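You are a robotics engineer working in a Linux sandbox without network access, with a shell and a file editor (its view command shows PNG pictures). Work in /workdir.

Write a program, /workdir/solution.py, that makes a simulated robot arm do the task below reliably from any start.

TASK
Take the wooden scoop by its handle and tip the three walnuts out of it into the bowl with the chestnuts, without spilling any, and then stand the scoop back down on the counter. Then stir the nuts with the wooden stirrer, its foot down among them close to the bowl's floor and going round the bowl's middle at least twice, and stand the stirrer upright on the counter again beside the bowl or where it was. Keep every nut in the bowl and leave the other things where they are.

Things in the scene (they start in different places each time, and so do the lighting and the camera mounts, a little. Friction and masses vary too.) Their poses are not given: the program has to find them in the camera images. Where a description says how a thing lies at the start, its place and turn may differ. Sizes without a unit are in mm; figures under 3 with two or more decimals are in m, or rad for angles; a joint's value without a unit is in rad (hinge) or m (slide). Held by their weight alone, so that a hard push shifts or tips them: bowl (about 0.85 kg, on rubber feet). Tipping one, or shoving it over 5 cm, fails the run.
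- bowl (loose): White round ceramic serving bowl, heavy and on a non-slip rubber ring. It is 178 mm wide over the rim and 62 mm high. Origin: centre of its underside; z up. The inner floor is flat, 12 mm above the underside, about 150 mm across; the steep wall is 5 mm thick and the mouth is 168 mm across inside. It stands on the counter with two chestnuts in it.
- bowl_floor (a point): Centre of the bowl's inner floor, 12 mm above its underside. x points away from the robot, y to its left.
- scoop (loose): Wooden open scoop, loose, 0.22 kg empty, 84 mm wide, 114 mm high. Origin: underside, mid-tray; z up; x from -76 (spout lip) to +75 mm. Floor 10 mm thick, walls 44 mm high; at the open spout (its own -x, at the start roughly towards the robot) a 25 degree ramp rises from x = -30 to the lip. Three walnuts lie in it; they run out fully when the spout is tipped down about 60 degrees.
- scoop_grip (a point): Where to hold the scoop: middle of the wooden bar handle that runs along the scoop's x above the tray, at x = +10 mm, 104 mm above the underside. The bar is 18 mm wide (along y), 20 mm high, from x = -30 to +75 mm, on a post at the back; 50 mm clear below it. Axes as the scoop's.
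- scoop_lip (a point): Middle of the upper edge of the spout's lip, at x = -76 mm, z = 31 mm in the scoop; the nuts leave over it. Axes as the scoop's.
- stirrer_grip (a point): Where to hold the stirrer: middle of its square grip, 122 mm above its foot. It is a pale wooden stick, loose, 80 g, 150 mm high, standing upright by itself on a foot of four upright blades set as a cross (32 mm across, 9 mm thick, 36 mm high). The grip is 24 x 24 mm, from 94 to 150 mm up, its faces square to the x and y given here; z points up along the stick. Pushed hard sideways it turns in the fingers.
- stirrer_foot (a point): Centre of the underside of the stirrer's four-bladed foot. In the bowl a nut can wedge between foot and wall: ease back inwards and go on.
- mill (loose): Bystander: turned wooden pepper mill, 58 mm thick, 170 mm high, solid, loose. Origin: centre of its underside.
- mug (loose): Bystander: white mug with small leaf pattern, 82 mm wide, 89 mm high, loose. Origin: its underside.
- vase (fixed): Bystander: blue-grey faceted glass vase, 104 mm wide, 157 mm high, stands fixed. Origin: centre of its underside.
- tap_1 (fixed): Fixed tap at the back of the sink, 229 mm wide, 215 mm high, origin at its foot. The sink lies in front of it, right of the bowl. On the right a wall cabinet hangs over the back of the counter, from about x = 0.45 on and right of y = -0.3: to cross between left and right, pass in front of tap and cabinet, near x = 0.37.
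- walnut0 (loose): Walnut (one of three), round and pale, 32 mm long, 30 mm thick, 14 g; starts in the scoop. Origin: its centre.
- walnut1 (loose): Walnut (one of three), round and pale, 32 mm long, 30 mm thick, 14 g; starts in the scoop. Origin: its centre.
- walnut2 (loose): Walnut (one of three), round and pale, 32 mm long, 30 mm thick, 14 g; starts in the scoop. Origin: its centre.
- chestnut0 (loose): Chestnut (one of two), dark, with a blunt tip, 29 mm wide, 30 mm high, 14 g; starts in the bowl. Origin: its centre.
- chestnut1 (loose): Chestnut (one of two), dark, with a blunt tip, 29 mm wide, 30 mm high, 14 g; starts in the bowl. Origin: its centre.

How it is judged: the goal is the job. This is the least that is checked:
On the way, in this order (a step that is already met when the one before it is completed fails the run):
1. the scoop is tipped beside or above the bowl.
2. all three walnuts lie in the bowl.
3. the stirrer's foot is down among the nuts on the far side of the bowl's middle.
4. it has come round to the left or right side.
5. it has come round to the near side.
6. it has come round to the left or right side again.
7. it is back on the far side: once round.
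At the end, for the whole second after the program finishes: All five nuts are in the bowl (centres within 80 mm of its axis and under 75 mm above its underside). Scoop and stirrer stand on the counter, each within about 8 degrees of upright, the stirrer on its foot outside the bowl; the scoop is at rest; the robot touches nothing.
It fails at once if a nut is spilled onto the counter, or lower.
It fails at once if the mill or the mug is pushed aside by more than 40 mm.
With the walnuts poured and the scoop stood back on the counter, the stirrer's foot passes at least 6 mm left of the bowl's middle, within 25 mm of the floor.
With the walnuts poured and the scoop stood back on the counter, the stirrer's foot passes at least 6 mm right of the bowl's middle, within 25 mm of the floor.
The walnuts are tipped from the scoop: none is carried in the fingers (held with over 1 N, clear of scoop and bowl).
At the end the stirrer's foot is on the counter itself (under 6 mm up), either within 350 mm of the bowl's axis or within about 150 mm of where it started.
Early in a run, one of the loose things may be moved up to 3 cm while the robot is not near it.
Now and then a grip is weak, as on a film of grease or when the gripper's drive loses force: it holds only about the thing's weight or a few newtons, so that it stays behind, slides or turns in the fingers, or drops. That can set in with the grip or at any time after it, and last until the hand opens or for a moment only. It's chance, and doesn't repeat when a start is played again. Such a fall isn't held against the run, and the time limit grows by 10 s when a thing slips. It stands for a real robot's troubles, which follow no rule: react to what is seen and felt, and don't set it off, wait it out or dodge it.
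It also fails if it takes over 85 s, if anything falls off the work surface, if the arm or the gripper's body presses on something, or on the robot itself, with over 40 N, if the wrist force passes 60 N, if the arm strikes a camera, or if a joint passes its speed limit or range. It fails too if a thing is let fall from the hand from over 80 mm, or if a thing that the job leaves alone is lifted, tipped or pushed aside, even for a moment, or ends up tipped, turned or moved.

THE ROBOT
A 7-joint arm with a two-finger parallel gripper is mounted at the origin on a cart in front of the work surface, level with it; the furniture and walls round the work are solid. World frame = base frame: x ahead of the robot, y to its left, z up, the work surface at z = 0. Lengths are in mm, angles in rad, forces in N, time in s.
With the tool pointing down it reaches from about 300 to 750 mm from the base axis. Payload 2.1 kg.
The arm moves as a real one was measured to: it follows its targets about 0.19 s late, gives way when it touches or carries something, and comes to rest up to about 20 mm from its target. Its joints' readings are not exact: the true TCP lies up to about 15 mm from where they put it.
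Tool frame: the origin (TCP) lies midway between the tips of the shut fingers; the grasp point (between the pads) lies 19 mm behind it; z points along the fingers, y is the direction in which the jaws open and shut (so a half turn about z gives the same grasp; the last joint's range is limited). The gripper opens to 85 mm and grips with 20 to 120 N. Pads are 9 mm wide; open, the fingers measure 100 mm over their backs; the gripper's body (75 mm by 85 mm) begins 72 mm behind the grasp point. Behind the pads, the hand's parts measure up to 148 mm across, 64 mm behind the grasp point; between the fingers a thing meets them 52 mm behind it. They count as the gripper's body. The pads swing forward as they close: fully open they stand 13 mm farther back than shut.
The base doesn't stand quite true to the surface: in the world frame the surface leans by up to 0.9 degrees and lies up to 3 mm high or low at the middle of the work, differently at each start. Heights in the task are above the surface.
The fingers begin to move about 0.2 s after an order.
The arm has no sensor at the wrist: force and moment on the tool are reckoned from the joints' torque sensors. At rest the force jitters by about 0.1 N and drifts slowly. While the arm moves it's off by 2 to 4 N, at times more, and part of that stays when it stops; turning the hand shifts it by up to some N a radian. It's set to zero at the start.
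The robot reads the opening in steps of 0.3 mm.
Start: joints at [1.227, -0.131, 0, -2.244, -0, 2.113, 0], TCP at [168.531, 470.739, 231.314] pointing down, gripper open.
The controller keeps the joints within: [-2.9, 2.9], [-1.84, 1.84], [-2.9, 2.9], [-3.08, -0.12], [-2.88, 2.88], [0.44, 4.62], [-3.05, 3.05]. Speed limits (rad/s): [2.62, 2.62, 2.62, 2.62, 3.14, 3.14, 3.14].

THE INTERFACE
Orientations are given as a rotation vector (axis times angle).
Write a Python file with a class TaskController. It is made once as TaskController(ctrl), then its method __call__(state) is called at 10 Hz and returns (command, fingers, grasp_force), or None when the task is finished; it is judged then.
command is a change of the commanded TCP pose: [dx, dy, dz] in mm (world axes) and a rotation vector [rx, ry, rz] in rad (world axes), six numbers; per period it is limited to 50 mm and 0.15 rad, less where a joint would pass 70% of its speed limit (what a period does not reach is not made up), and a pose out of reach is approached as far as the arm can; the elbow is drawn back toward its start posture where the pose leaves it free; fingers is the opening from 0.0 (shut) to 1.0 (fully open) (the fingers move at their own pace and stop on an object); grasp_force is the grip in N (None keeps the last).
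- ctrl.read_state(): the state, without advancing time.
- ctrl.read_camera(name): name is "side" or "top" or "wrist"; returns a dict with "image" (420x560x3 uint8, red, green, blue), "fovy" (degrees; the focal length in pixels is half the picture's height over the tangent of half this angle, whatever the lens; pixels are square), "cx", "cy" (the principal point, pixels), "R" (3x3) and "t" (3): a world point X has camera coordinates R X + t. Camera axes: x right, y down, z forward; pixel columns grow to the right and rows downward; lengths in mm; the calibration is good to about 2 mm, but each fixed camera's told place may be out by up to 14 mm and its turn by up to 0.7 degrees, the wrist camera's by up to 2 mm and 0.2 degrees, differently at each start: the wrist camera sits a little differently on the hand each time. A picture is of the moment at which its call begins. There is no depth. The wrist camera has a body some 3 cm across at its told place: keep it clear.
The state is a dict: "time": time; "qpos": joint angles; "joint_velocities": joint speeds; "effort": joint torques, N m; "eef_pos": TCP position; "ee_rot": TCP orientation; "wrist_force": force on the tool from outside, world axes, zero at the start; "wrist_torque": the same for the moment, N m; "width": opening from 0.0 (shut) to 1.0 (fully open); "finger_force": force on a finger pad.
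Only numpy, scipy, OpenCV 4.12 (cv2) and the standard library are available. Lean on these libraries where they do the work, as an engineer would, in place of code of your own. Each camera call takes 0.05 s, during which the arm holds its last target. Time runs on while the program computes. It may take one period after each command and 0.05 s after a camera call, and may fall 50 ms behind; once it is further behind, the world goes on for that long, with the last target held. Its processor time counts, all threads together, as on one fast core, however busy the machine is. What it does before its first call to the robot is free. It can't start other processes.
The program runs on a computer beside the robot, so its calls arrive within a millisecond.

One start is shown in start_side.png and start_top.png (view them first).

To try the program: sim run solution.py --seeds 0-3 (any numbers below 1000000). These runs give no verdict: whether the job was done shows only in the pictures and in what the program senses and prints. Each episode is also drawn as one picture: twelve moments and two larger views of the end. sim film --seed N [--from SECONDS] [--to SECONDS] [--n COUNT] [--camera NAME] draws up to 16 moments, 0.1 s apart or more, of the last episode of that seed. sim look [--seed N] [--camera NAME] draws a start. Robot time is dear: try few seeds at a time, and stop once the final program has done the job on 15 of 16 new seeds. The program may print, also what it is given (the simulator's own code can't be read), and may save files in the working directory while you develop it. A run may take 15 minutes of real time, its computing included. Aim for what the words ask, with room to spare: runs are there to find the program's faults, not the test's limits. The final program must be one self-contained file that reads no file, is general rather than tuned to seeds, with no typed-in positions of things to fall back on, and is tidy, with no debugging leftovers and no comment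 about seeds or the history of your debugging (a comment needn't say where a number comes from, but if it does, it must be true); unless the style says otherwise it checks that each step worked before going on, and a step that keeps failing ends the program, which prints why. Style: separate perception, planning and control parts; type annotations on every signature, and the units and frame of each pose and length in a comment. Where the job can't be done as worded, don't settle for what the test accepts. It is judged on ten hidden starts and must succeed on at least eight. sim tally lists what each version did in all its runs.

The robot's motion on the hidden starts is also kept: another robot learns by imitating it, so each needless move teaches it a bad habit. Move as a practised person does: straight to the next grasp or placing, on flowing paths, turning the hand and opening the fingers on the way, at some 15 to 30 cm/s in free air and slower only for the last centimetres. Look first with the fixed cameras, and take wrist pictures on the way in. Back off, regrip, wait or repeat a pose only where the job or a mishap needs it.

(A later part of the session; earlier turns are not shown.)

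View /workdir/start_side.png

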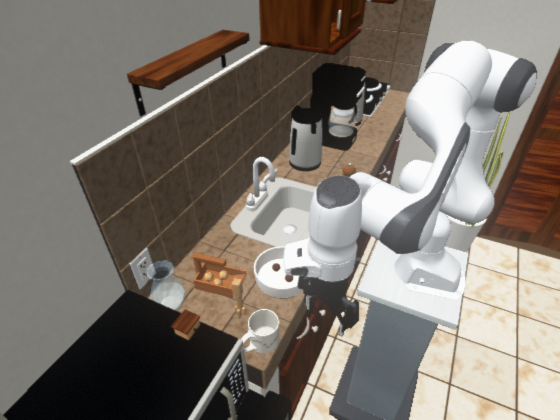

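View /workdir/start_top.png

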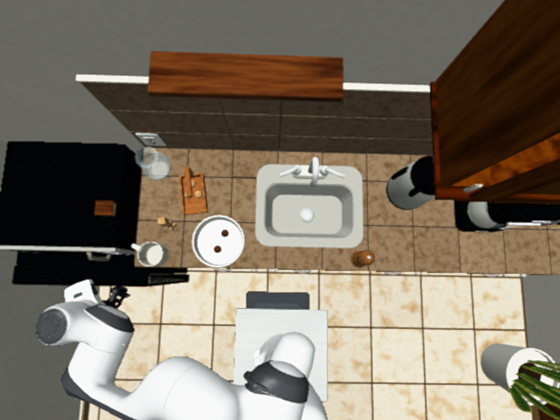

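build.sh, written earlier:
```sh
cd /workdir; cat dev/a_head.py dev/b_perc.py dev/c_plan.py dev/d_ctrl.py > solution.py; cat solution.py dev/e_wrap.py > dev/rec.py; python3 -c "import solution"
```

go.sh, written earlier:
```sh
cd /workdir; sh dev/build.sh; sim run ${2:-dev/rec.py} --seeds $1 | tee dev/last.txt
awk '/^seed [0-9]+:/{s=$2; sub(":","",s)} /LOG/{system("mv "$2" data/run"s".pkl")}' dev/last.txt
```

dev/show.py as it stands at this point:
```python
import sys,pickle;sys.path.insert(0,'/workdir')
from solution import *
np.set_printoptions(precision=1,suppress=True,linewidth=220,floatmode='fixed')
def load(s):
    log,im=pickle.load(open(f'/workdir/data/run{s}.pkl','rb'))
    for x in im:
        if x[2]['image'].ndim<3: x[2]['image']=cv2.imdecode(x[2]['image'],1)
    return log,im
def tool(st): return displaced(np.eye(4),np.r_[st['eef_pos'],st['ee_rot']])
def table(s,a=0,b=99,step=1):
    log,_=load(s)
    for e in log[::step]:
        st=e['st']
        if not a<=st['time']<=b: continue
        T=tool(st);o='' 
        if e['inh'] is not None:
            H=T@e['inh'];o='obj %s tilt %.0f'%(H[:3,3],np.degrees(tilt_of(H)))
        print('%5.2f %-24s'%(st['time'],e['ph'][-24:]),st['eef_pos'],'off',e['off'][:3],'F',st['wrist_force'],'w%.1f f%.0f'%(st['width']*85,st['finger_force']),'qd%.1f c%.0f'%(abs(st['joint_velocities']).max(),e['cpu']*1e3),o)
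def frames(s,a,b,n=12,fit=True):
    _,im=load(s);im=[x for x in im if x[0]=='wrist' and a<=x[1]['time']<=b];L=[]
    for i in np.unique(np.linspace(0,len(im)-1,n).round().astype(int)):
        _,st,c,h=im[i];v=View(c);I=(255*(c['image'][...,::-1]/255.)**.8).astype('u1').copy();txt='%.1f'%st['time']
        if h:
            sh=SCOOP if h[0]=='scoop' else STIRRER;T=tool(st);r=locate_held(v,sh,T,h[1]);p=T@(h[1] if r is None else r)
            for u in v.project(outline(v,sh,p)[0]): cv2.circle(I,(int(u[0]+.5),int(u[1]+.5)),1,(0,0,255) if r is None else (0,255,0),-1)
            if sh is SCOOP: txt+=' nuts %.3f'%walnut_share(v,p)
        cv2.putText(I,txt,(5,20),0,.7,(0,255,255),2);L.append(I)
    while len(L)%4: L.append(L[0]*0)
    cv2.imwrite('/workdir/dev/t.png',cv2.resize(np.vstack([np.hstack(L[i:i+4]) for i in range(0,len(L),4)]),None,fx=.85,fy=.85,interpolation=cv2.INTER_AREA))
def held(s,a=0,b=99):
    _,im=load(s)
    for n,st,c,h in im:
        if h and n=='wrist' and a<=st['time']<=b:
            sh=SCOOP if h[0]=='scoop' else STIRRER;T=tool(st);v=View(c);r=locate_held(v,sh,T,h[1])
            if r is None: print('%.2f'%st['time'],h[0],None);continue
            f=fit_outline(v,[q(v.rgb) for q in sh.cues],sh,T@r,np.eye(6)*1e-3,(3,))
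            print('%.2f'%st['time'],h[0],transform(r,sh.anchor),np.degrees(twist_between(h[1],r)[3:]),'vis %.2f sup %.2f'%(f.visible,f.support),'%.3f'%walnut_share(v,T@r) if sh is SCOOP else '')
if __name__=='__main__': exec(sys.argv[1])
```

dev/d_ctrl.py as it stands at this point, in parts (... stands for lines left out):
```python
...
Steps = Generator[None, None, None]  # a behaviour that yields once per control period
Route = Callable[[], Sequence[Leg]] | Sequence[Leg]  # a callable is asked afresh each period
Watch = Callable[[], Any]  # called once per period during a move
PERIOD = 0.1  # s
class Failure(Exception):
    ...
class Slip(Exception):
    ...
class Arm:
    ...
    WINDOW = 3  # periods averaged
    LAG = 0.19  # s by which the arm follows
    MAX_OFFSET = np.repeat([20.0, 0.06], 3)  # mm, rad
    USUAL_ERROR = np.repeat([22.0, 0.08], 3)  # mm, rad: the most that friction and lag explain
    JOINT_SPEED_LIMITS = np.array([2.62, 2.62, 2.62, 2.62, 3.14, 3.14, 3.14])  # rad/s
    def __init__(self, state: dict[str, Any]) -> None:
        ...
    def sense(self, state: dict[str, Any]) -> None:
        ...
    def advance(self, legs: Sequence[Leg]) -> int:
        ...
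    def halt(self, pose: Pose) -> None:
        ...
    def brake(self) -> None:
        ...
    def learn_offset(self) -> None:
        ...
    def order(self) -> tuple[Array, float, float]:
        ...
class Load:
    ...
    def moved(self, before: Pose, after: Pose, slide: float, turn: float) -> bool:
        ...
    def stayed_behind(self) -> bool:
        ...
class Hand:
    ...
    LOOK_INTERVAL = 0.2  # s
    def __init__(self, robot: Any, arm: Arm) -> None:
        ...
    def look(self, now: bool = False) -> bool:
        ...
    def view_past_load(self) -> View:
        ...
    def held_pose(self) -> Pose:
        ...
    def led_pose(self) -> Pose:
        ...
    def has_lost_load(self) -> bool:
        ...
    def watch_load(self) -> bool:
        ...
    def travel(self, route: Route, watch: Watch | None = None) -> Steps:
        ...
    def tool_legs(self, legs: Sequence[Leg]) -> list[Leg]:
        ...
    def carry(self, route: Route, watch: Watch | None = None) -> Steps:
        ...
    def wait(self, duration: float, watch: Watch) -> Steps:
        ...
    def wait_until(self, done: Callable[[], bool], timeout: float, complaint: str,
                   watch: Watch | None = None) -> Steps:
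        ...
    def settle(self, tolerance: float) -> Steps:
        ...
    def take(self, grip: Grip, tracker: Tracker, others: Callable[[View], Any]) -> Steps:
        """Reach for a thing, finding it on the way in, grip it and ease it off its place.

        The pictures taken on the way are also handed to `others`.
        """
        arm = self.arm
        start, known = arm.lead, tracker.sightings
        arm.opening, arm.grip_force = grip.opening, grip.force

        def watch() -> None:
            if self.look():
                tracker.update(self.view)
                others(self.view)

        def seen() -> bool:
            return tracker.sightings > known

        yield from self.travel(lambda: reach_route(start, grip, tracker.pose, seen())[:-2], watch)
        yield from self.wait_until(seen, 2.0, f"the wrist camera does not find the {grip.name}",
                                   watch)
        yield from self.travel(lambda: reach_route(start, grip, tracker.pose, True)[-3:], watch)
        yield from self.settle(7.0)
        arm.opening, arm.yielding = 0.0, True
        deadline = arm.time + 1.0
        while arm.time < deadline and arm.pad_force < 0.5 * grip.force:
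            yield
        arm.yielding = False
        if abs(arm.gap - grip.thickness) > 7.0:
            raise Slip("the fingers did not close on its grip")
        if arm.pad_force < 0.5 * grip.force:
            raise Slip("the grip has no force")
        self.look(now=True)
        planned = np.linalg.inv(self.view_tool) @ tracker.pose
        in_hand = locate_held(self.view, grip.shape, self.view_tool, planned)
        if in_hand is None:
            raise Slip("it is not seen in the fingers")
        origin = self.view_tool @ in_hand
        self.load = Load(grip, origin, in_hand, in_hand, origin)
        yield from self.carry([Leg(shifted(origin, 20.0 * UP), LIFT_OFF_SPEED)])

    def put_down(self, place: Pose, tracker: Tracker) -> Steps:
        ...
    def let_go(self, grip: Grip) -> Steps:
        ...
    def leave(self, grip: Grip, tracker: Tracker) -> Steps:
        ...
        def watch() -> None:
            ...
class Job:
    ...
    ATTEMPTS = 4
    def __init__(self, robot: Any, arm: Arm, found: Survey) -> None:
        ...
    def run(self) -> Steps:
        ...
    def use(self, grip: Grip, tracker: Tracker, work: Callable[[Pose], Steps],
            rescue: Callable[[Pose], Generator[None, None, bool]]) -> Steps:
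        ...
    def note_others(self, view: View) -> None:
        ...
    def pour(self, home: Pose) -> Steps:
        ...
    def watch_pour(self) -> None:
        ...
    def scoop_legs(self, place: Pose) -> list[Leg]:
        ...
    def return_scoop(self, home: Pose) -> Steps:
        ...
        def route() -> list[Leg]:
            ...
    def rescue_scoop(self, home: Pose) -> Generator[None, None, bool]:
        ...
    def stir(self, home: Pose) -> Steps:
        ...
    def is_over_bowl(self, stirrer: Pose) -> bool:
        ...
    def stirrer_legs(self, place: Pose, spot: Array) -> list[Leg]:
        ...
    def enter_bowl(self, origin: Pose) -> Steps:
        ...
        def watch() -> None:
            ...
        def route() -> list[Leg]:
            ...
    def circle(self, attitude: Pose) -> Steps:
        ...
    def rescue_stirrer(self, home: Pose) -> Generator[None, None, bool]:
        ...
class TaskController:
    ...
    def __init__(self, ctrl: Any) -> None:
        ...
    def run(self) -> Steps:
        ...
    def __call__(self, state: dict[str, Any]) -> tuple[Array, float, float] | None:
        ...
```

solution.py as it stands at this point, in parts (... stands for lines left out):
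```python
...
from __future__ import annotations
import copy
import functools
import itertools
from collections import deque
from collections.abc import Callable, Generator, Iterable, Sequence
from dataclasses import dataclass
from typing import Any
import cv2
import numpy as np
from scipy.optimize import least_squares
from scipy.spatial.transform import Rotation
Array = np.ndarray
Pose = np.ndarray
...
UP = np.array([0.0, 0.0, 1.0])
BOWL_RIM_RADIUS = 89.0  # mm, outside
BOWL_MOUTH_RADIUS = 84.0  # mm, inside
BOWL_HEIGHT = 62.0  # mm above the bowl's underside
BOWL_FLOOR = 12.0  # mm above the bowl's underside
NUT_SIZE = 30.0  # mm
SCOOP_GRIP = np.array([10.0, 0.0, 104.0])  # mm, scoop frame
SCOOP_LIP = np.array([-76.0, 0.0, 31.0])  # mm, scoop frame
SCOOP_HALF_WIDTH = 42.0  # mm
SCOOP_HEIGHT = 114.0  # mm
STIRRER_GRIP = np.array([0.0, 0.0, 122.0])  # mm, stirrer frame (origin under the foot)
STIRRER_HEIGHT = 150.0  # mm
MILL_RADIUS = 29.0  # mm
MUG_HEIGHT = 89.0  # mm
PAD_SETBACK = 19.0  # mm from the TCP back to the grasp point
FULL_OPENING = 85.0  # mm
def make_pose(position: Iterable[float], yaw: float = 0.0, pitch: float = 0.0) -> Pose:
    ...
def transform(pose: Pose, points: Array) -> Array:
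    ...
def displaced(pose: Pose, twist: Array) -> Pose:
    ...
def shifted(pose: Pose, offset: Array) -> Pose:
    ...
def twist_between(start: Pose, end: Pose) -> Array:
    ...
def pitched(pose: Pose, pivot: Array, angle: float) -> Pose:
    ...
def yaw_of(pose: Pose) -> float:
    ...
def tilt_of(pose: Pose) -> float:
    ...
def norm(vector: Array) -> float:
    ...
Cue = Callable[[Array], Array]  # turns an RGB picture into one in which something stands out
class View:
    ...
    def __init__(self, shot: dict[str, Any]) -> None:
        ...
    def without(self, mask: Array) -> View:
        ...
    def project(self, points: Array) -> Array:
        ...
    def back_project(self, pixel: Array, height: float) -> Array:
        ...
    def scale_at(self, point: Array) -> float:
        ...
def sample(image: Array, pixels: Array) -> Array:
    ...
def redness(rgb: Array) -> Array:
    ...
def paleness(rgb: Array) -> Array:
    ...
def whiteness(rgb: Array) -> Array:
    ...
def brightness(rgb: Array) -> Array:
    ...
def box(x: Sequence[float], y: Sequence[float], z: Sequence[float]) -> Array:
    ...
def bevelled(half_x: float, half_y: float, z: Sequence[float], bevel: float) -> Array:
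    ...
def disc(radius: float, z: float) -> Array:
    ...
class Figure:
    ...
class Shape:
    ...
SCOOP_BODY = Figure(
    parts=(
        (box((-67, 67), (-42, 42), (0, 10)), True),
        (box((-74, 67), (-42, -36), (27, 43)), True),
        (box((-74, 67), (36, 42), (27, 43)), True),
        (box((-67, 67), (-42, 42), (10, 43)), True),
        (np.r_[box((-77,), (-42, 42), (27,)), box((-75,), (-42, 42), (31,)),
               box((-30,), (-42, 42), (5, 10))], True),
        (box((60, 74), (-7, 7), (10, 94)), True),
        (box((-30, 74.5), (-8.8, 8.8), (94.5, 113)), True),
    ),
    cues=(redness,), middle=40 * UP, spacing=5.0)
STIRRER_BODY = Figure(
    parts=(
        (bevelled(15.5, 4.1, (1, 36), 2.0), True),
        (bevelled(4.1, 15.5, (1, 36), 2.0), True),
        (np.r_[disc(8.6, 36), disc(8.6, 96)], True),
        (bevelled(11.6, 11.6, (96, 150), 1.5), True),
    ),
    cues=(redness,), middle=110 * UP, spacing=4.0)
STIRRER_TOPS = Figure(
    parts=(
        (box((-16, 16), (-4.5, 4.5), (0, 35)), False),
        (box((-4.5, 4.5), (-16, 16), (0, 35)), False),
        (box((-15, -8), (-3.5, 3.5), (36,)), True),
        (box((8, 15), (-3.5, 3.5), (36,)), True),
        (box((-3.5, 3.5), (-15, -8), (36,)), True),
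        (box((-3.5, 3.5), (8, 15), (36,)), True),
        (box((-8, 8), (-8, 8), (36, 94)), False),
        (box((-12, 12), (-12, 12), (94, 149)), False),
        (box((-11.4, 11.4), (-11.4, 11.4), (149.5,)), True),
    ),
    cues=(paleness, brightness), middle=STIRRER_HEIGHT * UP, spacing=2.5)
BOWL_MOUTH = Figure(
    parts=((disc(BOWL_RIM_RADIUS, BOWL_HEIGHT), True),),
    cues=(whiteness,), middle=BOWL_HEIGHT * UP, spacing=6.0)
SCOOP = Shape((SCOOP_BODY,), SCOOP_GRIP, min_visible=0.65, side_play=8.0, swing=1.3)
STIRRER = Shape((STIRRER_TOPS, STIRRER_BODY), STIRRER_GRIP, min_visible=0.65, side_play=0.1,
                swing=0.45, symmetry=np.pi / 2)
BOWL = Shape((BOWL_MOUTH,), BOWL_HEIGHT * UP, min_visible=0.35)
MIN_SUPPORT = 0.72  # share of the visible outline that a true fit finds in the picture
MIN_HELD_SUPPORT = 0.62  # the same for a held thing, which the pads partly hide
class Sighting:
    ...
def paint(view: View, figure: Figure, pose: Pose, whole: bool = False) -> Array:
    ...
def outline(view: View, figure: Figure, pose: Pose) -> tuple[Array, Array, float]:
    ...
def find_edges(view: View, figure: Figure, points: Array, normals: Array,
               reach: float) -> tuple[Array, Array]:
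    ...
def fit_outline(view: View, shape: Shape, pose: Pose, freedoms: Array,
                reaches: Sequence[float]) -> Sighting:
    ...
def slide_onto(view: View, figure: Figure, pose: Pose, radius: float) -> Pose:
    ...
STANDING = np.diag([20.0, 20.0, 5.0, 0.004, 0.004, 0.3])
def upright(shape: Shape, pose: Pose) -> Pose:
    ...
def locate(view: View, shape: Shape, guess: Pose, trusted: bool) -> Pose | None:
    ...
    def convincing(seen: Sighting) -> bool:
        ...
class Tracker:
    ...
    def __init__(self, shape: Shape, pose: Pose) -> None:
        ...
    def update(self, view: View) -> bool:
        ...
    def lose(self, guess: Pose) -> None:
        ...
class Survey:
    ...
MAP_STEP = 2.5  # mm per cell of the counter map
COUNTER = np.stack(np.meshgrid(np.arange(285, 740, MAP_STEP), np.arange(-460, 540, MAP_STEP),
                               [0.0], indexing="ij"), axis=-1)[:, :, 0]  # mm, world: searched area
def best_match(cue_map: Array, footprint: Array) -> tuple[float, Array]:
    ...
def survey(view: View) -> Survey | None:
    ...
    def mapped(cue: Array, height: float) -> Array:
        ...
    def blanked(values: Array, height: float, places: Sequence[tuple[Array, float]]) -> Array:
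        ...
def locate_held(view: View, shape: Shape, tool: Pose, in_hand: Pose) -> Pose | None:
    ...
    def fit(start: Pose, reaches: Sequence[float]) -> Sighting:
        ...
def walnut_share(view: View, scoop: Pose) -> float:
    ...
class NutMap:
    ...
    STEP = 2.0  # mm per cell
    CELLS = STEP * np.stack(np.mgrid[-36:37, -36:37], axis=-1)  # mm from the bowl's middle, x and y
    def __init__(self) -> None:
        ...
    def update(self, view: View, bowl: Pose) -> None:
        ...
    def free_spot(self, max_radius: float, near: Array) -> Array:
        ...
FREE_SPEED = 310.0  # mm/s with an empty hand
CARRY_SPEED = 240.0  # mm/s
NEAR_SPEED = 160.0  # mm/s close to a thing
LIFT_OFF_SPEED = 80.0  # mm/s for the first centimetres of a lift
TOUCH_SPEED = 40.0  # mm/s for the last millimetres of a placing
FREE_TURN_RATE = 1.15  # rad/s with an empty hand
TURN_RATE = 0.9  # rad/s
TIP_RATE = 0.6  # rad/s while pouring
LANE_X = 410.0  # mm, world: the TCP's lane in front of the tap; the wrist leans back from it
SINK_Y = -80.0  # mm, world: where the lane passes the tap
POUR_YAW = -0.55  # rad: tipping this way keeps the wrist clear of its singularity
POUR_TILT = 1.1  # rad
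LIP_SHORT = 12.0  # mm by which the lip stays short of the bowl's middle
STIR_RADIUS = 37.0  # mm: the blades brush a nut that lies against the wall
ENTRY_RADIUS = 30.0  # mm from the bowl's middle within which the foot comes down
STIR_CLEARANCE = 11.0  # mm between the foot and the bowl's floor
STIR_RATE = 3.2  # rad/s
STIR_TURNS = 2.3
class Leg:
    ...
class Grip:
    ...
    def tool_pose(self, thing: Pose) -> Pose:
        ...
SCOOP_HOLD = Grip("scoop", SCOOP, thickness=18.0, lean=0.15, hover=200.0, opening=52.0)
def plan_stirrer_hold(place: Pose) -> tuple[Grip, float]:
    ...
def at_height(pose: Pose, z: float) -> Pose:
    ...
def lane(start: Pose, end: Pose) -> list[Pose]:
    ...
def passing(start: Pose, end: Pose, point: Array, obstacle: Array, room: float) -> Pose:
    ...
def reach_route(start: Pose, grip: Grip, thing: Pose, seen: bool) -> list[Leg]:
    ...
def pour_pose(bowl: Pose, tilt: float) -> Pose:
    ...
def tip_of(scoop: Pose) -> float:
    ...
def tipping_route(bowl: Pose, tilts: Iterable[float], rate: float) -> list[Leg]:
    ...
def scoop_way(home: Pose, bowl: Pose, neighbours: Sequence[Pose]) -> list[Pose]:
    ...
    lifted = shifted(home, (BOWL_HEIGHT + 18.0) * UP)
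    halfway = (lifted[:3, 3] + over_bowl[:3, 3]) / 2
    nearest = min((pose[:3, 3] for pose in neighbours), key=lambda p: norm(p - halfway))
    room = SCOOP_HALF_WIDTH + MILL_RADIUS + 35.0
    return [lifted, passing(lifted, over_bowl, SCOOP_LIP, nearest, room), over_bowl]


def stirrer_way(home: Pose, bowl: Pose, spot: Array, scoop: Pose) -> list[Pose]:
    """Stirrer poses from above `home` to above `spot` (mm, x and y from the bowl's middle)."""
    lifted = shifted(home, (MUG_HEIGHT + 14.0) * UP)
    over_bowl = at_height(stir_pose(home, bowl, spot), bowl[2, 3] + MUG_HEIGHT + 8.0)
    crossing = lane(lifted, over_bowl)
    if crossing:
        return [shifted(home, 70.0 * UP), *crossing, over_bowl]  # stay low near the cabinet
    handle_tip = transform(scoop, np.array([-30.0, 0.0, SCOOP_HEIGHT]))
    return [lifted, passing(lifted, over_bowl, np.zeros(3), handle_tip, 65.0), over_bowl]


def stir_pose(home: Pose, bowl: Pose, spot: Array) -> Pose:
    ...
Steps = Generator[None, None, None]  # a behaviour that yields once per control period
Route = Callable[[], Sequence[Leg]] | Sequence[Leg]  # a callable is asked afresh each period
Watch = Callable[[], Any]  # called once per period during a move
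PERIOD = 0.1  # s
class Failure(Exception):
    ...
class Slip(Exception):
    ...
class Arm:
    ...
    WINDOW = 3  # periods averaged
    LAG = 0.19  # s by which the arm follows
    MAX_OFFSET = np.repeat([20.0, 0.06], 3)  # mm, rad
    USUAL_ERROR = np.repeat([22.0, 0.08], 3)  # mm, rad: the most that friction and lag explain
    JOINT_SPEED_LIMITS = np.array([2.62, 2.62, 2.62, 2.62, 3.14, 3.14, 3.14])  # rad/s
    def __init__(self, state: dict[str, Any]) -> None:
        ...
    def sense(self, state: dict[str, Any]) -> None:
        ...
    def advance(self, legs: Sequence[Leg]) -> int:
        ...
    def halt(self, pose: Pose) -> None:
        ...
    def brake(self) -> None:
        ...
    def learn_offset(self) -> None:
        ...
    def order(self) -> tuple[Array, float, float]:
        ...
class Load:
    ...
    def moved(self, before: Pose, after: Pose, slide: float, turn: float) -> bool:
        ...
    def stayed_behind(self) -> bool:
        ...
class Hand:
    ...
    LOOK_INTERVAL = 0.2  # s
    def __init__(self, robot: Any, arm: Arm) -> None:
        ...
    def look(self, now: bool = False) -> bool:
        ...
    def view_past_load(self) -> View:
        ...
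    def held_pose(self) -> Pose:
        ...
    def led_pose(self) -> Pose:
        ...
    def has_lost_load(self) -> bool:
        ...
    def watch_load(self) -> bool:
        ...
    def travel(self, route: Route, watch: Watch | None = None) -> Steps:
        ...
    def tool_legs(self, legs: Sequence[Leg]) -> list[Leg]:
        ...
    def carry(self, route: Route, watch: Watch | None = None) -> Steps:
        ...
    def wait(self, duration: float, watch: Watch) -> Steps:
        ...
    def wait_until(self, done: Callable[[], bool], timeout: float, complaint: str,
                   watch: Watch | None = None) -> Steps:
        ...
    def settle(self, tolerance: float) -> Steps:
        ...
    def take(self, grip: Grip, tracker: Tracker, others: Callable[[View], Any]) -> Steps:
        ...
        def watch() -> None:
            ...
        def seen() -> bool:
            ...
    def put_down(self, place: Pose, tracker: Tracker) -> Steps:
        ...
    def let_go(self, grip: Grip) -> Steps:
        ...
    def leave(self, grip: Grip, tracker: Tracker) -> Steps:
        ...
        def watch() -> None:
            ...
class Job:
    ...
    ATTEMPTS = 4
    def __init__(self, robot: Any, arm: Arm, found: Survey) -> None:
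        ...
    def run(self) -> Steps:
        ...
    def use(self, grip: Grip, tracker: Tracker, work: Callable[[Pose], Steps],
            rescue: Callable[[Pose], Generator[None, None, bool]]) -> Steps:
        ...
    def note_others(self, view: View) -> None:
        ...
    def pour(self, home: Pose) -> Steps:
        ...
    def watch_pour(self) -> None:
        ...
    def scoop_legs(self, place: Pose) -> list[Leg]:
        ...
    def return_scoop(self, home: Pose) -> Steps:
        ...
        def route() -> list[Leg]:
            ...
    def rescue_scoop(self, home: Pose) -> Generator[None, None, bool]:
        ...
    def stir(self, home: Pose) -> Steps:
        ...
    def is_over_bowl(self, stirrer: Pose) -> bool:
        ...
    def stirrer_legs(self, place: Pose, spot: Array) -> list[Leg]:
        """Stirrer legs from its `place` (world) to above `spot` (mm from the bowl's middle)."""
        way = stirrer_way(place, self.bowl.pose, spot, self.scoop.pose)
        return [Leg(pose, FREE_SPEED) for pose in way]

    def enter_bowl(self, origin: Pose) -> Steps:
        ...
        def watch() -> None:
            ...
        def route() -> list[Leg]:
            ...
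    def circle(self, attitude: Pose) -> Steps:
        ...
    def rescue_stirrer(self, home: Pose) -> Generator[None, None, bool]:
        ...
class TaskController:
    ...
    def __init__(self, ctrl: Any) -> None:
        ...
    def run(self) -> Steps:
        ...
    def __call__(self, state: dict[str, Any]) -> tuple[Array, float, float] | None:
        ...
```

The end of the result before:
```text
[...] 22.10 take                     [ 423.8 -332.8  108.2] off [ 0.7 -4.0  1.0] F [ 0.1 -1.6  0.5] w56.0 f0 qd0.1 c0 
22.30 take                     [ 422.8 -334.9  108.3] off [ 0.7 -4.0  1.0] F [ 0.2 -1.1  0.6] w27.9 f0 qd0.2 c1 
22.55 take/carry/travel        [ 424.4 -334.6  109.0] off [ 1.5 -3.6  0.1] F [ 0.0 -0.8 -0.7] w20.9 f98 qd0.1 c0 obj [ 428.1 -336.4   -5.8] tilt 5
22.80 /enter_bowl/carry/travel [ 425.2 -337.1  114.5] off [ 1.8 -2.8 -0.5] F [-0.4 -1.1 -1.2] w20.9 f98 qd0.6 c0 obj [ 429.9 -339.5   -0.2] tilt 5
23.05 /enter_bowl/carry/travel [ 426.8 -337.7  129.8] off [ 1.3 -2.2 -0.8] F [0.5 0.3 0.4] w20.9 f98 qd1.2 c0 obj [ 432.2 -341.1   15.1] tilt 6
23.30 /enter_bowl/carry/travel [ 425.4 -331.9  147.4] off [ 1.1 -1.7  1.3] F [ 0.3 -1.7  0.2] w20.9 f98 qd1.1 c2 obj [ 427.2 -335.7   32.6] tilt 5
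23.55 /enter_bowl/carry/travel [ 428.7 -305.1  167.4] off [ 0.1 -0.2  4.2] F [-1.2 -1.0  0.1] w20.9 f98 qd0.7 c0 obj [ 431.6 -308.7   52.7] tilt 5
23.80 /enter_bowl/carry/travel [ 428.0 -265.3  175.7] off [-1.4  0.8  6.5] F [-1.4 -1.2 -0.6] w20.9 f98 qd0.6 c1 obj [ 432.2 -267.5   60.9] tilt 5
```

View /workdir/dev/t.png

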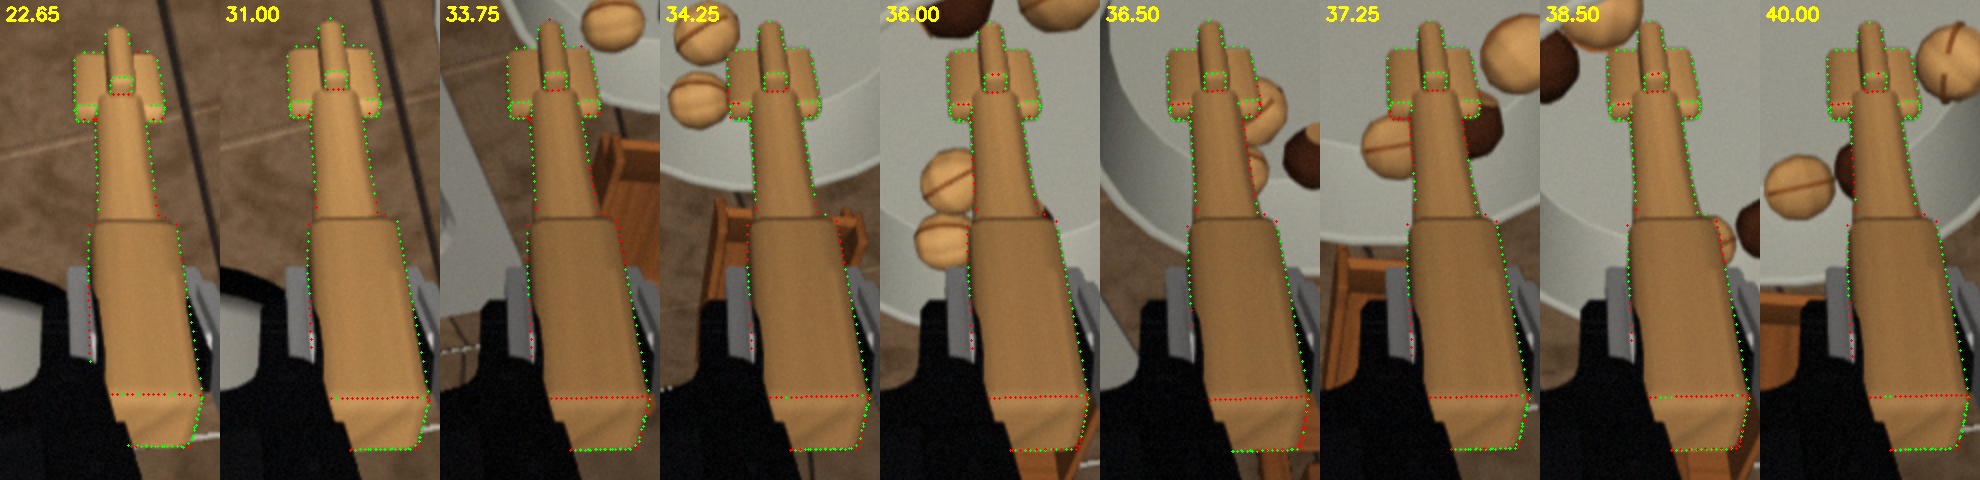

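```bash
cd /workdir && cat dev/kin.py dev/an.py; python3 - <<'E'
import sys;sys.path.insert(0,'/workdir/dev')
from show import *
np.set_printoptions(precision=2)
for s in (205,114,14,1):
    log,_=load(s);print(s,log[-1]['bowl'][:3,3],log[-1]['stir'][:3,3],yaw_of(log[-1]['stir']))
    for e in log[::3]:
        if e['st']['qpos'][3]<-2.93: print('%.1f'%e['st']['time'],e['ph'][-24:],e['st']['eef_pos'],e['st']['qpos'])
E
```

```text
import numpy as np
from scipy.spatial.transform import Rotation as Ro
DH=[(0,333,0),(0,0,-np.pi/2),(0,316,np.pi/2),(82.5,0,np.pi/2),(-82.5,384,-np.pi/2),(0,0,np.pi/2),(88,0,np.pi/2)]
def frames(q,tool=107+155.):
    T=np.eye(4);F=[]
    for (a,d,al),t in zip(DH,q):
        ca,sa,c,s=np.cos(al),np.sin(al),np.cos(t),np.sin(t)
        T=T@np.array([[c,-s,0,a],[s*ca,c*ca,-sa,-d*sa],[s*sa,c*sa,ca,d*ca],[0,0,0,1]]);F.append(T)
    E=np.eye(4);E[2,3]=tool;F.append(T@E);return F
def proj(c,X):
    f=210/np.tan(np.radians(c['fovy'])/2);P=X@c['R'].T+c['t'];return P[...,:2]/P[...,2:]*f+[c['cx'],c['cy']]
def ray(c,uv):
    f=210/np.tan(np.radians(c['fovy'])/2);d=c['R'].T@np.array([(uv[0]-c['cx'])/f,(uv[1]-c['cy'])/f,1]);return -c['R'].T@c['t'],d/np.linalg.norm(d)
def tri(obs):
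    A=0;b=0
    for c,uv in obs:
        o,d=ray(c,uv);M=np.eye(3)-np.outer(d,d);A=A+M;b=b+M@o
    return np.linalg.solve(A,b)
import sys;sys.path.insert(0,'/workdir/dev')
from show import *
from kin import frames as fk
def boxd(p,lo,hi): return norm(np.maximum(0,np.maximum(np.array(lo)-p,p-np.array(hi))))
def summary(s):
    log,im=load(s)
    C=[e for e in log if e['ph'].endswith('circle') and e['inh'] is not None]
    out=f'{s}: '
    if len(C)>12:
        P=np.array([(tool(e['st'])@e['inh']-e['bowl'])[:3,3] for e in C[10:]]);r=np.hypot(*P[:,:2].T);F=np.array([e['st']['wrist_force'] for e in C])
        out+='r %.0f..%.0f (%.0f) z %.0f..%.0f dF %.1f Fz %.1f |'%(r.min(),r.max(),r.mean(),P[:,2].min()-12,P[:,2].max()-12,np.linalg.norm(F[:,:2]-np.median(F[:,:2],0),axis=1).max(),F[:,2].max())
    cab=wall=shelf=999
    for e in log:
        F=fk(e['st']['qpos'],298.4);S=[(transform(F[6],np.array([0,0,z])),r) for z,r in((-35,48),(60,48))]+[(transform(F[6],np.array([45,45,80.])),35),(transform(F[4],np.array([0,75,0.])),55),(transform(F[4],np.array([0,0,0.])),55)]
        for p,r in S:
            cab=min(cab,boxd(p,(457,-999,507),(999,-353,1500))-r);wall=min(wall,725-p[0]-r);shelf=min(shelf,boxd(p,(650,-200,600),(999,300,640))-r)
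    import m9
    cab=np.min([m9.cl(e['st']['qpos']) for e in log]);Q=np.array([e['st']['qpos'] for e in log]);lo=np.array([-2.9,-1.84,-2.9,-3.08,-2.88,.44,-3.05]);hi=np.array([2.9,1.84,2.9,-.12,2.88,4.62,3.05]);M=np.minimum(Q-lo,hi-Q).min(0)
    out+=' q%d %.2f'%(M.argmin()+1,M.min())+' stir %s %.2f'%(log[-1]['stir'][:3,3],yaw_of(log[-1]['stir']))
    out+=' cab %.0f wall %.0f shelf %.0f |'%(cab,wall,shelf)
    H=[e for e in log if e['inh'] is not None];out+=' minpad %.0f'%min(e['st']['finger_force'] for e in H[1:])
    for nm,sh in(('scoop',SCOOP),('stirrer',STIRRER)):
        D=[];miss=0;sup=[];first=None
        for n,st,c,h in im:
            if h and h[0]==nm:
                T=tool(st);v=View(c);r=locate_held(v,sh,T,h[1]);first=h[1] if first is None else first
                if r is None: miss+=1;continue
                A=make_pose(sh.anchor);t=twist_between(first@A,r@A);D.append((norm(t[:3]),np.degrees(norm(t[3:]))));sup.append(fit_outline(v,[q(v.rgb) for q in sh.cues],sh,T@r,np.eye(6)*1e-3,(3,)).support)
        if D: out+=f' | {nm} at {transform(first,sh.anchor)} drift {np.max(D,0)} miss {miss} sup {min(sup):.2f}'
    print(out)
def speed(seeds):
    im=np.full((200*len(seeds),1800,3),255,'u1')
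    for k,s in enumerate(seeds):
        log,_=load(s);t=np.array([e['st']['time'] for e in log]);P=np.array([e['st']['eef_pos'] for e in log]);v=np.linalg.norm(np.diff(P,axis=0),axis=1)/np.diff(t)
        for y in (0,100,200,300): cv2.line(im,(0,200*k+190-y//2),(1800,200*k+190-y//2),(220,220,220))
        cv2.polylines(im,[np.c_[t[1:]*48,200*k+190-v/2].astype('i4')],0,(200,0,0));cv2.polylines(im,[np.c_[t*48,200*k+190-P[:,2]/2].astype('i4')],0,(0,160,0))
        cv2.polylines(im,[np.c_[t*48,200*k+190-np.array([e['st']['width'] for e in log])*85].astype('i4')],0,(0,0,220))
    cv2.imwrite('/workdir/dev/s.png',im)
if __name__=='__main__':
    S=sys.argv[1:]
    for s in S: summary(s)
    speed(S[:5])
205 [385.91 244.58   3.59] [ 423.21 -335.30    3.55] -0.2460296446450259
32.9 /enter_bowl/carry/travel [421.10 -26.36 210.63] [-0.37 -0.70  0.45 -2.94  0.35  2.70  0.02]
33.2 /enter_bowl/carry/travel [408.57  55.45 207.17] [-0.28 -0.77  0.64 -2.94  0.39  2.65  0.25]
41.9 stir/carry/travel [381.31  97.65 205.00] [ 0.25 -0.74  0.16 -2.98 -0.42  2.61  1.00]
42.2 stir/carry/travel [395.06  11.07 205.42] [ 0.13 -0.78 -0.06 -3.04 -0.53  2.69  0.78]
42.6 stir/carry/travel [403.31 -83.42 203.76] [-0.00 -0.74 -0.33 -3.03 -0.62  2.80  0.51]
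43.0 stir/carry/travel [ 409.40 -164.82  194.63] [-0.02 -0.61 -0.56 -2.95 -0.63  2.89  0.28]
114 [399.96 250.16   0.75] [ 371.68 -420.13    4.21] -0.1509937524858205
20.5 /enter_bowl/carry/travel [418.50 -69.08 204.86] [-0.13 -0.64 -0.04 -2.96 -0.10  2.76  0.07]
20.9 /enter_bowl/carry/travel [414.03  34.55 203.64] [-0.03 -0.68  0.20 -2.97 -0.05  2.74  0.35]
21.2 /enter_bowl/carry/travel [404.34 114.34 204.32] [ 0.03 -0.67  0.40 -2.93 -0.03  2.71  0.59]
14 [412.29 286.12   4.19] [ 448.34 -401.25    9.47] -1.0244863198228982
1 [392.01 307.54   6.79] [ 437.66 -391.34    7.24] -1.1319708668823008
```

```bash
cd /workdir && python3 - <<'E'
def rep(a,b,n=1):
    global s
    assert s.count(a)==n,(a,s.count(a)); s=s.replace(a,b)
p='dev/c_plan.py'; s=open(p).read()
rep('''def stirrer_way(home: Pose, bowl: Pose, spot: Array, scoop: Pose) -> list[Pose]:
    """Stirrer poses from above `home` to above `spot` (mm, x and y from the bowl's middle)."""
''','''def stirrer_way(home: Pose, bowl: Pose, spot: Array, scoop: Pose, lean: float) -> list[Pose]:
    """Stirrer poses from above `home` to above `spot` (mm, x and y from the bowl's middle).

    A hand whose `lean` (rad) points at the base crosses farther out, to keep the elbow off its
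    limit.
    """
''')
rep('''    crossing = lane(lifted, over_bowl)
''','''    farther = np.array([180.0 * max(lean * np.cos(yaw_of(home)) - 0.25, 0.0), 0.0, 0.0])
    crossing = [shifted(pose, farther) for pose in lane(lifted, over_bowl)]
''')
open(p,'w').write(s)
p='dev/d_ctrl.py'; s=open(p).read()
rep("stirrer_way(place, self.bowl.pose, spot, self.scoop.pose)","stirrer_way(place, self.bowl.pose, spot, self.scoop.pose, self.stirrer_hold.lean)")
open(p,'w').write(s)
E
sed -i 's/fit_outline(v,\[q(v.rgb) for q in sh.cues\],/fit_outline(v,/' dev/an.py dev/show.py; sed -i 's/outline(v,sh,p)/outline(v,sh.figures[-1],p)/' dev/show.py
cp data/run205.pkl data/run205old.pkl; sh dev/go.sh 205; awk 'length>100{print FNR}' solution.py;  OMP_NUM_THREADS=1 python3 dev/an.py 205; python3 - <<'E'
import sys;sys.path.insert(0,'/workdir/dev')
from show import *
log,_=load(205);print(np.percentile([e['cpu']*1e3 for e in log[1:]],[50,90,99,100]))
E
```

```text
seed 205: ran (35.48 s, 0.23 s of it while the program computed)
  peaks (forces smoothed over 0.04 s; joint_speed as a share of its limit): {'wrist_N': 7.68, 'joint_speed': 0.68}
  printed:
    16.8 s: stirrer: it is not seen in the fingers
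    LOG /workdir/data/r_16004419.pkl turns 2.31
seed 205 drawn, picture: /workdir/pics/film_70_205.png
1 run
205: r 30..48 (36) z 3..13 dF 2.1 Fz 2.0 | q4 0.18 stir [ 419.4 -338.9    3.1] -0.23 cab 78 wall 82 shelf 72 | minpad 98 | scoop at [ -1.9   1.3 -21.0] drift [0.9 0.6] miss 0 sup 0.90 | stirrer at [  5.5   1.7 -18.8] drift [0.9 2.0] miss 1 sup 0.64
[  1.4  34.5  66.5 112.0]
```

```bash
cd /workdir && python3 dev/show.py "table(205,15.2,20.2)"; cat > dev/v14.py <<'E'
import sys;sys.path.insert(0,'/workdir/dev')
from show import *
log,im=load(205);L=[]
for n,st,c,h in im:
    t=st['time']
    if not 14.9<t<19.9:continue
    T=tool(st);v=View(c);p=[e for e in log if e['st']['time']<t-.01][-1]['stir'];r=np.linalg.inv(T)@p
    f=fit_outline(v,STIRRER,p,STANDING,(10,5,3,3))
    print('%.2f'%t,p[:3,3],transform(r,STIRRER_GRIP),'fit',f.pose[:3,3],'%.2f %.2f'%(f.visible,f.support))
    if st['width']<.4 and len(L)<3 or 15.6<t<16.7:
      I=cv2.resize(c['image'][...,::-1],None,fx=2,fy=2)
      for q,col in((p,(255,0,0)),(f.pose,(0,255,0))):
       for g in STIRRER.figures:
        for u in v.project(outline(v,g,q)[0]): cv2.circle(I,(int(2*u[0]+1),int(2*u[1]+1)),1,col,-1)
      I=I[220:800,460:760].copy();cv2.putText(I,'%.2f'%t,(5,20),0,.6,(0,255,255),2);L.append(I)
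cv2.imwrite('dev/t.png',np.hstack(L))
E
python3 dev/v14.py
```

View /workdir/dev/t.png

```text
15.22 take/travel              [ 415.6 -291.5  191.9] off [-2.7 -1.6  3.9] F [-0.8 -1.0  1.2] w56.0 f0 qd1.4 c37 
15.38 take/travel              [ 417.7 -318.3  188.4] off [-2.2 -1.8  3.7] F [-2.1 -2.4  1.5] w56.0 f0 qd0.8 c0 
15.47 take/travel              [ 418.6 -327.7  183.5] off [-1.1 -2.1  3.3] F [-2.5 -1.6  1.1] w56.0 f0 qd0.8 c31 
15.62 take/travel              [ 421.3 -331.1  169.1] off [-0.6 -2.3  2.9] F [-2.8 -0.3  0.4] w56.0 f0 qd0.5 c0 
15.72 take/travel              [ 423.6 -331.0  158.7] off [-0.3 -2.8  2.2] F [-2.2 -0.6  1.2] w56.0 f0 qd0.9 c32 
15.88 take/travel              [ 425.4 -330.6  140.5] off [-0.2 -3.1  1.7] F [-1.2 -0.4  0.3] w56.0 f0 qd0.9 c2 
15.97 take/settle/wait_until   [ 425.0 -331.0  130.8] off [ 0.0 -3.6  1.1] F [-0.5 -0.3 -0.3] w56.0 f0 qd1.2 c1 
16.07 take/settle/wait_until   [ 424.2 -331.6  121.7] off [ 0.3 -4.0  0.9] F [-1.1  0.2 -0.3] w56.0 f0 qd1.3 c0 
16.18 take/settle/wait_until   [ 423.5 -332.4  115.3] off [ 0.6 -4.2  0.6] F [-1.8 -1.0  0.8] w56.0 f0 qd1.0 c0 
16.27 take                     [ 423.5 -333.1  111.8] off [ 0.6 -4.2  0.6] F [-2.1 -0.5  0.9] w56.0 f0 qd0.5 c0 
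16.38 take                     [ 423.4 -333.8  110.5] off [ 0.6 -4.2  0.6] F [-2.0 -0.5  1.5] w56.0 f0 qd0.2 c0 
16.48 take                     [ 423.1 -334.4  110.2] off [ 0.6 -4.2  0.6] F [-2.4 -0.6  1.5] w56.0 f0 qd0.0 c0 
16.57 take                     [ 422.8 -335.0  110.2] off [ 0.6 -4.2  0.6] F [-2.5 -0.8  1.0] w42.7 f0 qd0.1 c0 
16.68 take                     [ 422.7 -335.4  110.2] off [ 0.6 -4.2  0.6] F [-2.3 -0.9  1.2] w27.9 f0 qd0.1 c0 
16.77 let_go/wait_until        [ 422.9 -336.1  110.7] off [ 1.0 -3.7  0.1] F [-2.4 -0.8  0.7] w20.9 f98 qd0.1 c112 
16.98 let_go/wait_until        [ 422.7 -336.4  110.6] off [ 1.5 -3.1 -0.4] F [-2.4 -1.3  0.8] w20.9 f98 qd0.0 c0 
17.07 let_go/wait_until        [ 422.6 -336.5  110.5] off [ 1.9 -2.5 -0.9] F [-2.3 -0.8  1.9] w20.9 f98 qd0.1 c0 
17.18 take/travel              [ 422.5 -336.7  110.3] off [ 2.4 -1.8 -1.3] F [-2.5 -1.2  1.2] w34.5 f0 qd0.1 c35 
17.32 take/travel              [ 422.9 -336.7  110.1] off [ 2.8 -1.2 -1.7] F [-2.4 -1.1  0.9] w55.4 f0 qd0.0 c0 
17.43 take/travel              [ 424.5 -335.6  112.1] off [ 2.6 -0.9 -1.9] F [-2.0 -0.4 -0.3] w56.0 f0 qd0.7 c58 
17.57 take/travel              [ 428.0 -336.1  122.3] off [ 2.2 -0.6 -2.1] F [-0.8 -0.2  0.0] w56.0 f0 qd0.8 c1 
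17.68 take/travel              [ 428.2 -336.7  127.4] off [ 1.7 -0.1 -2.0] F [-0.6 -0.1 -0.2] w56.0 f0 qd0.7 c34 
17.82 take/travel              [ 426.0 -338.3  128.5] off [ 1.3  0.5 -1.9] F [-0.2 -0.1 -0.7] w56.0 f0 qd0.0 c1 
17.93 take/settle/wait_until   [ 424.5 -338.7  125.9] off [ 1.1  1.1 -2.1] F [-0.4 -1.1  0.6] w56.0 f0 qd0.6 c0 
18.02 take/settle/wait_until   [ 421.7 -337.5  118.9] off [ 1.3  1.4 -1.9] F [-0.9 -0.9  0.4] w56.0 f0 qd1.0 c1 
18.12 take                     [ 419.6 -335.3  111.2] off [ 1.3  1.4 -1.9] F [-0.1  0.1  0.9] w56.0 f0 qd0.8 c0 
18.23 take                     [ 419.1 -333.1  106.4] off [ 1.3  1.4 -1.9] F [-0.6 -0.6  0.5] w56.0 f0 qd0.4 c1 
18.32 take                     [ 419.5 -332.0  104.7] off [ 1.3  1.4 -1.9] F [-0.4 -0.5  0.3] w56.0 f0 qd0.1 c0 
18.43 take                     [ 419.8 -331.9  104.6] off [ 1.3  1.4 -1.9] F [-0.6 -0.6  0.2] w42.7 f0 qd0.0 c0 
18.52 take                     [ 419.9 -332.1  104.8] off [ 1.3  1.4 -1.9] F [-0.8 -1.1  0.4] w27.9 f0 qd0.0 c0 
18.62 take/carry/travel        [ 420.7 -332.9  105.5] off [ 2.1  0.5 -1.4] F [-0.3 -1.1  0.2] w20.3 f98 qd0.1 c27 obj [ 418.9 -334.3    2.9] tilt 1
18.77 take/carry/travel        [ 420.7 -332.8  105.4] off [ 3.0 -0.5 -1.0] F [-0.9 -1.4 -0.2] w20.3 f98 qd0.0 c0 obj [ 418.9 -334.3    2.7] tilt 1
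18.88 take/carry/travel        [ 421.0 -332.6  105.6] off [ 3.6 -1.3 -0.5] F [-0.9 -1.2 -0.7] w20.3 f98 qd0.1 c29 obj [ 419.4 -334.1    2.9] tilt 1
19.02 /enter_bowl/carry/travel [ 423.1 -333.8  111.3] off [ 3.7 -1.6 -0.2] F [-0.5 -1.1 -0.1] w20.3 f98 qd0.5 c0 obj [ 422.3 -336.0    8.7] tilt 1
19.12 /enter_bowl/carry/travel [ 424.5 -334.6  116.9] off [ 3.2 -1.7 -0.3] F [-0.4 -1.5 -0.0] w20.3 f98 qd0.9 c27 obj [ 424.4 -337.1   14.3] tilt 2
19.27 /enter_bowl/carry/travel [ 424.8 -333.4  128.6] off [ 2.9 -1.7 -0.2] F [-0.9 -1.0 -0.5] w20.3 f98 qd1.2 c0 obj [ 424.8 -335.7   26.0] tilt 2
19.38 /enter_bowl/carry/travel [ 423.3 -332.6  135.6] off [ 2.7 -1.7  0.5] F [-1.0 -1.4 -1.0] w20.3 f98 qd1.5 c30 obj [ 422.3 -335.0   33.0] tilt 1
19.52 /enter_bowl/carry/travel [ 424.3 -325.9  151.3] off [ 2.6 -1.5  1.1] F [-1.1 -1.7  0.2] w20.3 f98 qd1.2 c0 obj [ 421.5 -328.5   48.7] tilt 1
19.62 /enter_bowl/carry/travel [ 427.9 -318.4  161.8] off [ 2.0 -0.9  2.1] F [-0.2 -2.0 -0.1] w20.3 f98 qd1.1 c18 obj [ 425.1 -321.2   59.2] tilt 1
19.77 /enter_bowl/carry/travel [ 434.1 -295.3  172.3] off [ 1.6 -0.4  2.5] F [ 0.0 -0.3 -0.1] w20.3 f98 qd0.7 c0 obj [ 432.1 -297.9   69.7] tilt 1
19.88 /enter_bowl/carry/travel [ 436.7 -278.2  175.1] off [0.7 0.1 3.2] F [-0.3 -1.1  0.4] w20.3 f98 qd0.7 c20 obj [ 435.0 -280.4   72.5] tilt 1
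20.02 /enter_bowl/carry/travel [ 439.5 -250.3  177.8] off [0.2 0.3 3.6] F [-0.4  0.1  0.4] w20.3 f98 qd0.6 c1 obj [ 437.9 -251.9   75.2] tilt 1
20.12 /enter_bowl/carry/travel [ 441.4 -232.5  180.0] off [-0.5  0.4  4.2] F [ 0.2 -1.0 -0.7] w20.3 f98 qd0.7 c21 obj [ 440.1 -233.9   77.3] tilt 1
14.97 [ 424.0 -331.1    6.1] [27.9 83.3 77.7] fit [ 422.2 -333.1    5.3] 1.00 0.96
15.22 [ 421.6 -331.7    4.9] [-7.6 36.8 66.8] fit [ 419.6 -333.8    4.8] 1.00 0.92
15.47 [ 418.6 -331.9    4.6] [-23.4   5.6  51.7] fit [ 419.3 -334.1    1.6] 1.00 0.91
15.72 [ 418.2 -332.0    2.0] [-19.5   3.7  29.0] fit [ 418.6 -332.9    3.6] 1.00 0.87
16.77 [ 417.0 -331.2    3.2] [ -0.0  -2.9 -16.2] fit [ 417.4 -334.9    2.8] 0.81 0.77
17.18 [ 417.0 -331.2    3.2] [  0.3  -3.6 -16.4] fit [ 417.4 -335.5    3.0] 1.00 0.78
17.43 [ 415.8 -333.0    2.7] [ -2.7  -0.1 -15.3] fit [ 417.6 -335.5    2.3] 1.00 0.82
17.68 [ 414.9 -332.4    5.0] [-12.6  -0.6  -5.9] fit [ 417.8 -335.9    2.6] 1.00 0.83
18.62 [ 417.0 -335.4    2.8] [  5.5   3.3 -18.7] fit [ 418.5 -334.2    3.9] 0.78 0.78
18.88 [ 417.0 -335.4    2.8] [  5.2   3.6 -18.8] fit [ 418.9 -334.1    3.5] 0.78 0.76
19.12 [ 417.0 -335.4    2.8] [ -2.9   2.7 -10.2] fit [ 404.2 -332.6   13.5] 0.79 0.36
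19.38 [ 417.0 -335.4    2.8] [-9.5  4.3  7.5] fit [ 428.8 -329.9   -7.5] 0.99 0.33
19.62 [ 417.0 -335.4    2.8] [-20.9  19.0  31.2] fit [ 427.1 -324.7   -5.7] 0.86 0.16
19.88 [ 417.0 -335.4    2.8] [-25.0  60.5  43.7] fit [ 414.1 -338.9   -3.4] 0.87 0.04
```

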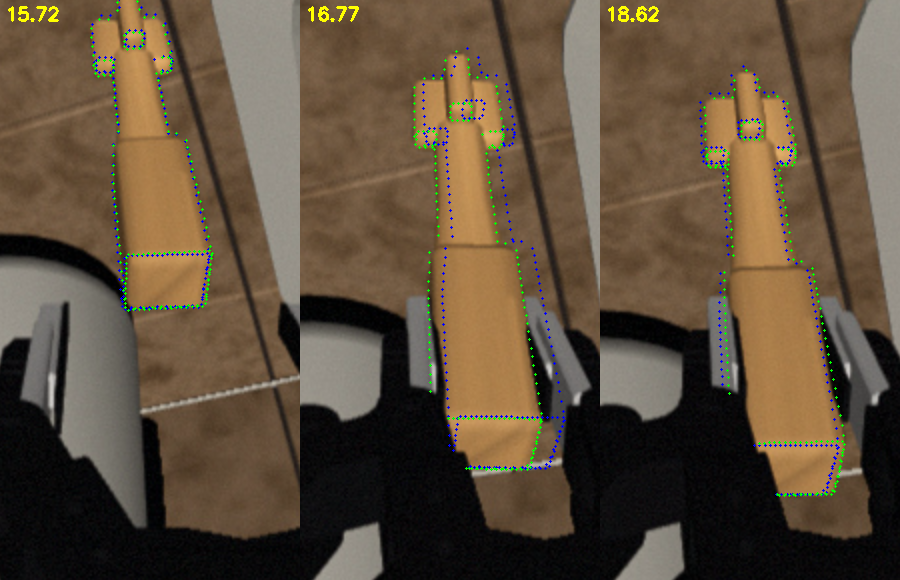

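```bash
cd /workdir && python3 - <<'E'
p='dev/d_ctrl.py'; s=open(p).read()
a='''        planned = np.linalg.inv(self.view_tool) @ tracker.pose
'''
assert a in s
s=s.replace(a,a+'''        planned[1, 3] -= transform(planned, grip.shape.anchor)[1]  # the pads have centred it
''')
open(p,'w').write(s)
E
sh dev/build.sh; cat > dev/v15.py <<'E'
import sys;sys.path.insert(0,'/workdir/dev')
from show import *
rng=np.random.default_rng(0)
for s in ['205','205old',114,111,0,1,3,5,6,7,8,9,10,11,12,13,14,15]:
  log,im=load(s);out='%6s'%s;last=False
  for n,st,c,h in im:
    closed=st['finger_force']>50
    if n=='wrist' and closed and not h:
      t=st['time'];T=tool(st);e=[e for e in log if e['st']['time']<t-.05][-1]
      sh,p=(SCOOP,e['scoop']) if st['width']*85<18.5 else (STIRRER,e['stir'])
      pl=np.linalg.inv(T)@p;y0=transform(pl,sh.anchor)[1];pl[1,3]-=y0;v=View(c);r=locate_held(v,sh,T,pl)
      if r is None: out+=' | MISS';continue
      ok=0
      for k in range(6):
        g=displaced(pl@make_pose(sh.anchor),np.r_[rng.normal(0,1.5),rng.normal(0,.5),rng.normal(0,2),rng.normal(0,.015,3)])@make_pose(-sh.anchor)
        ok+=locate_held(v,sh,T,g) is not None
      out+=' | %s y0 %.1f y %.1f sup %.2f ok %d'%('sc' if sh is SCOOP else 'st',y0,transform(r,sh.anchor)[1],fit_outline(v,sh,T@r,np.eye(6)*1e-3,(3,)).support,ok)
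  print(out)
E
OMP_NUM_THREADS=1 python3 dev/v15.py
```

```text
   205 | sc y0 1.3 y 1.4 sup 0.94 ok 6 | st y0 -2.9 y 1.6 sup 0.76 ok 6 | st y0 3.3 y 1.7 sup 0.76 ok 6
205old | sc y0 1.1 y 1.3 sup 0.96 ok 6 | sc y0 -2.1 y 1.3 sup 0.95 ok 6 | sc y0 -1.7 y 1.3 sup 0.95 ok 6 | st y0 -1.9 y 1.6 sup 0.77 ok 6 | st y0 0.7 y 1.4 sup 0.78 ok 6
   114 | sc y0 2.0 y 0.1 sup 0.95 ok 6 | st y0 -1.2 y 0.7 sup 0.90 ok 6
   111 | sc y0 0.4 y 0.1 sup 0.91 ok 6 | st y0 -0.2 y -0.3 sup 0.76 ok 6
     0 | sc y0 2.7 y -0.4 sup 0.95 ok 6 | st y0 -1.4 y -1.1 sup 0.88 ok 6
     1 | sc y0 1.4 y 1.6 sup 0.94 ok 6 | st y0 0.2 y 1.5 sup 0.81 ok 6
     3 | sc y0 1.1 y 0.2 sup 0.96 ok 6 | sc y0 -0.5 y 0.2 sup 0.95 ok 6 | st y0 1.2 y 0.0 sup 0.84 ok 6 | st y0 0.5 y 0.4 sup 0.88 ok 6 | st y0 -5.5 y 0.3 sup 0.81 ok 6
     5 | sc y0 1.9 y -0.3 sup 0.94 ok 6 | st y0 0.2 y 0.8 sup 0.85 ok 6
     6 | sc y0 2.3 y -0.5 sup 0.95 ok 6 | st y0 3.0 y 0.8 sup 0.82 ok 6
     7 | sc y0 1.5 y 0.6 sup 0.95 ok 6 | st y0 -1.3 y 1.1 sup 0.88 ok 6
     8 | sc y0 2.1 y 0.9 sup 0.97 ok 6 | st y0 -0.2 y 0.9 sup 0.88 ok 6
     9 | sc y0 1.7 y -0.5 sup 0.93 ok 6 | st y0 1.9 y -0.6 sup 0.77 ok 6
    10 | sc y0 1.0 y 1.5 sup 0.96 ok 6 | st y0 -1.4 y 1.2 sup 0.87 ok 6
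    11 | sc y0 2.8 y -0.5 sup 0.96 ok 6 | st y0 -1.1 y -1.1 sup 0.82 ok 6
    12 | sc y0 1.3 y 0.4 sup 0.96 ok 6 | st y0 1.4 y 0.9 sup 0.87 ok 6
    13 | sc y0 1.9 y -0.8 sup 0.94 ok 6 | sc y0 2.0 y -0.8 sup 0.93 ok 6 | st y0 -1.3 y -0.5 sup 0.87 ok 6 | st y0 -2.8 y -0.6 sup 0.84 ok 6
    14 | sc y0 1.8 y 0.0 sup 0.91 ok 6 | sc y0 -0.3 y -0.1 sup 0.92 ok 6 | st y0 -0.4 y -0.2 sup 0.83 ok 6 | st y0 -0.6 y -0.5 sup 0.84 ok 6
    15 | sc y0 1.5 y 2.0 sup 0.96 ok 6 | sc y0 1.6 y 2.0 sup 0.94 ok 6 | st y0 -0.4 y 1.8 sup 0.81 ok 6 | st y0 -1.7 y 2.0 sup 0.83 ok 6
```

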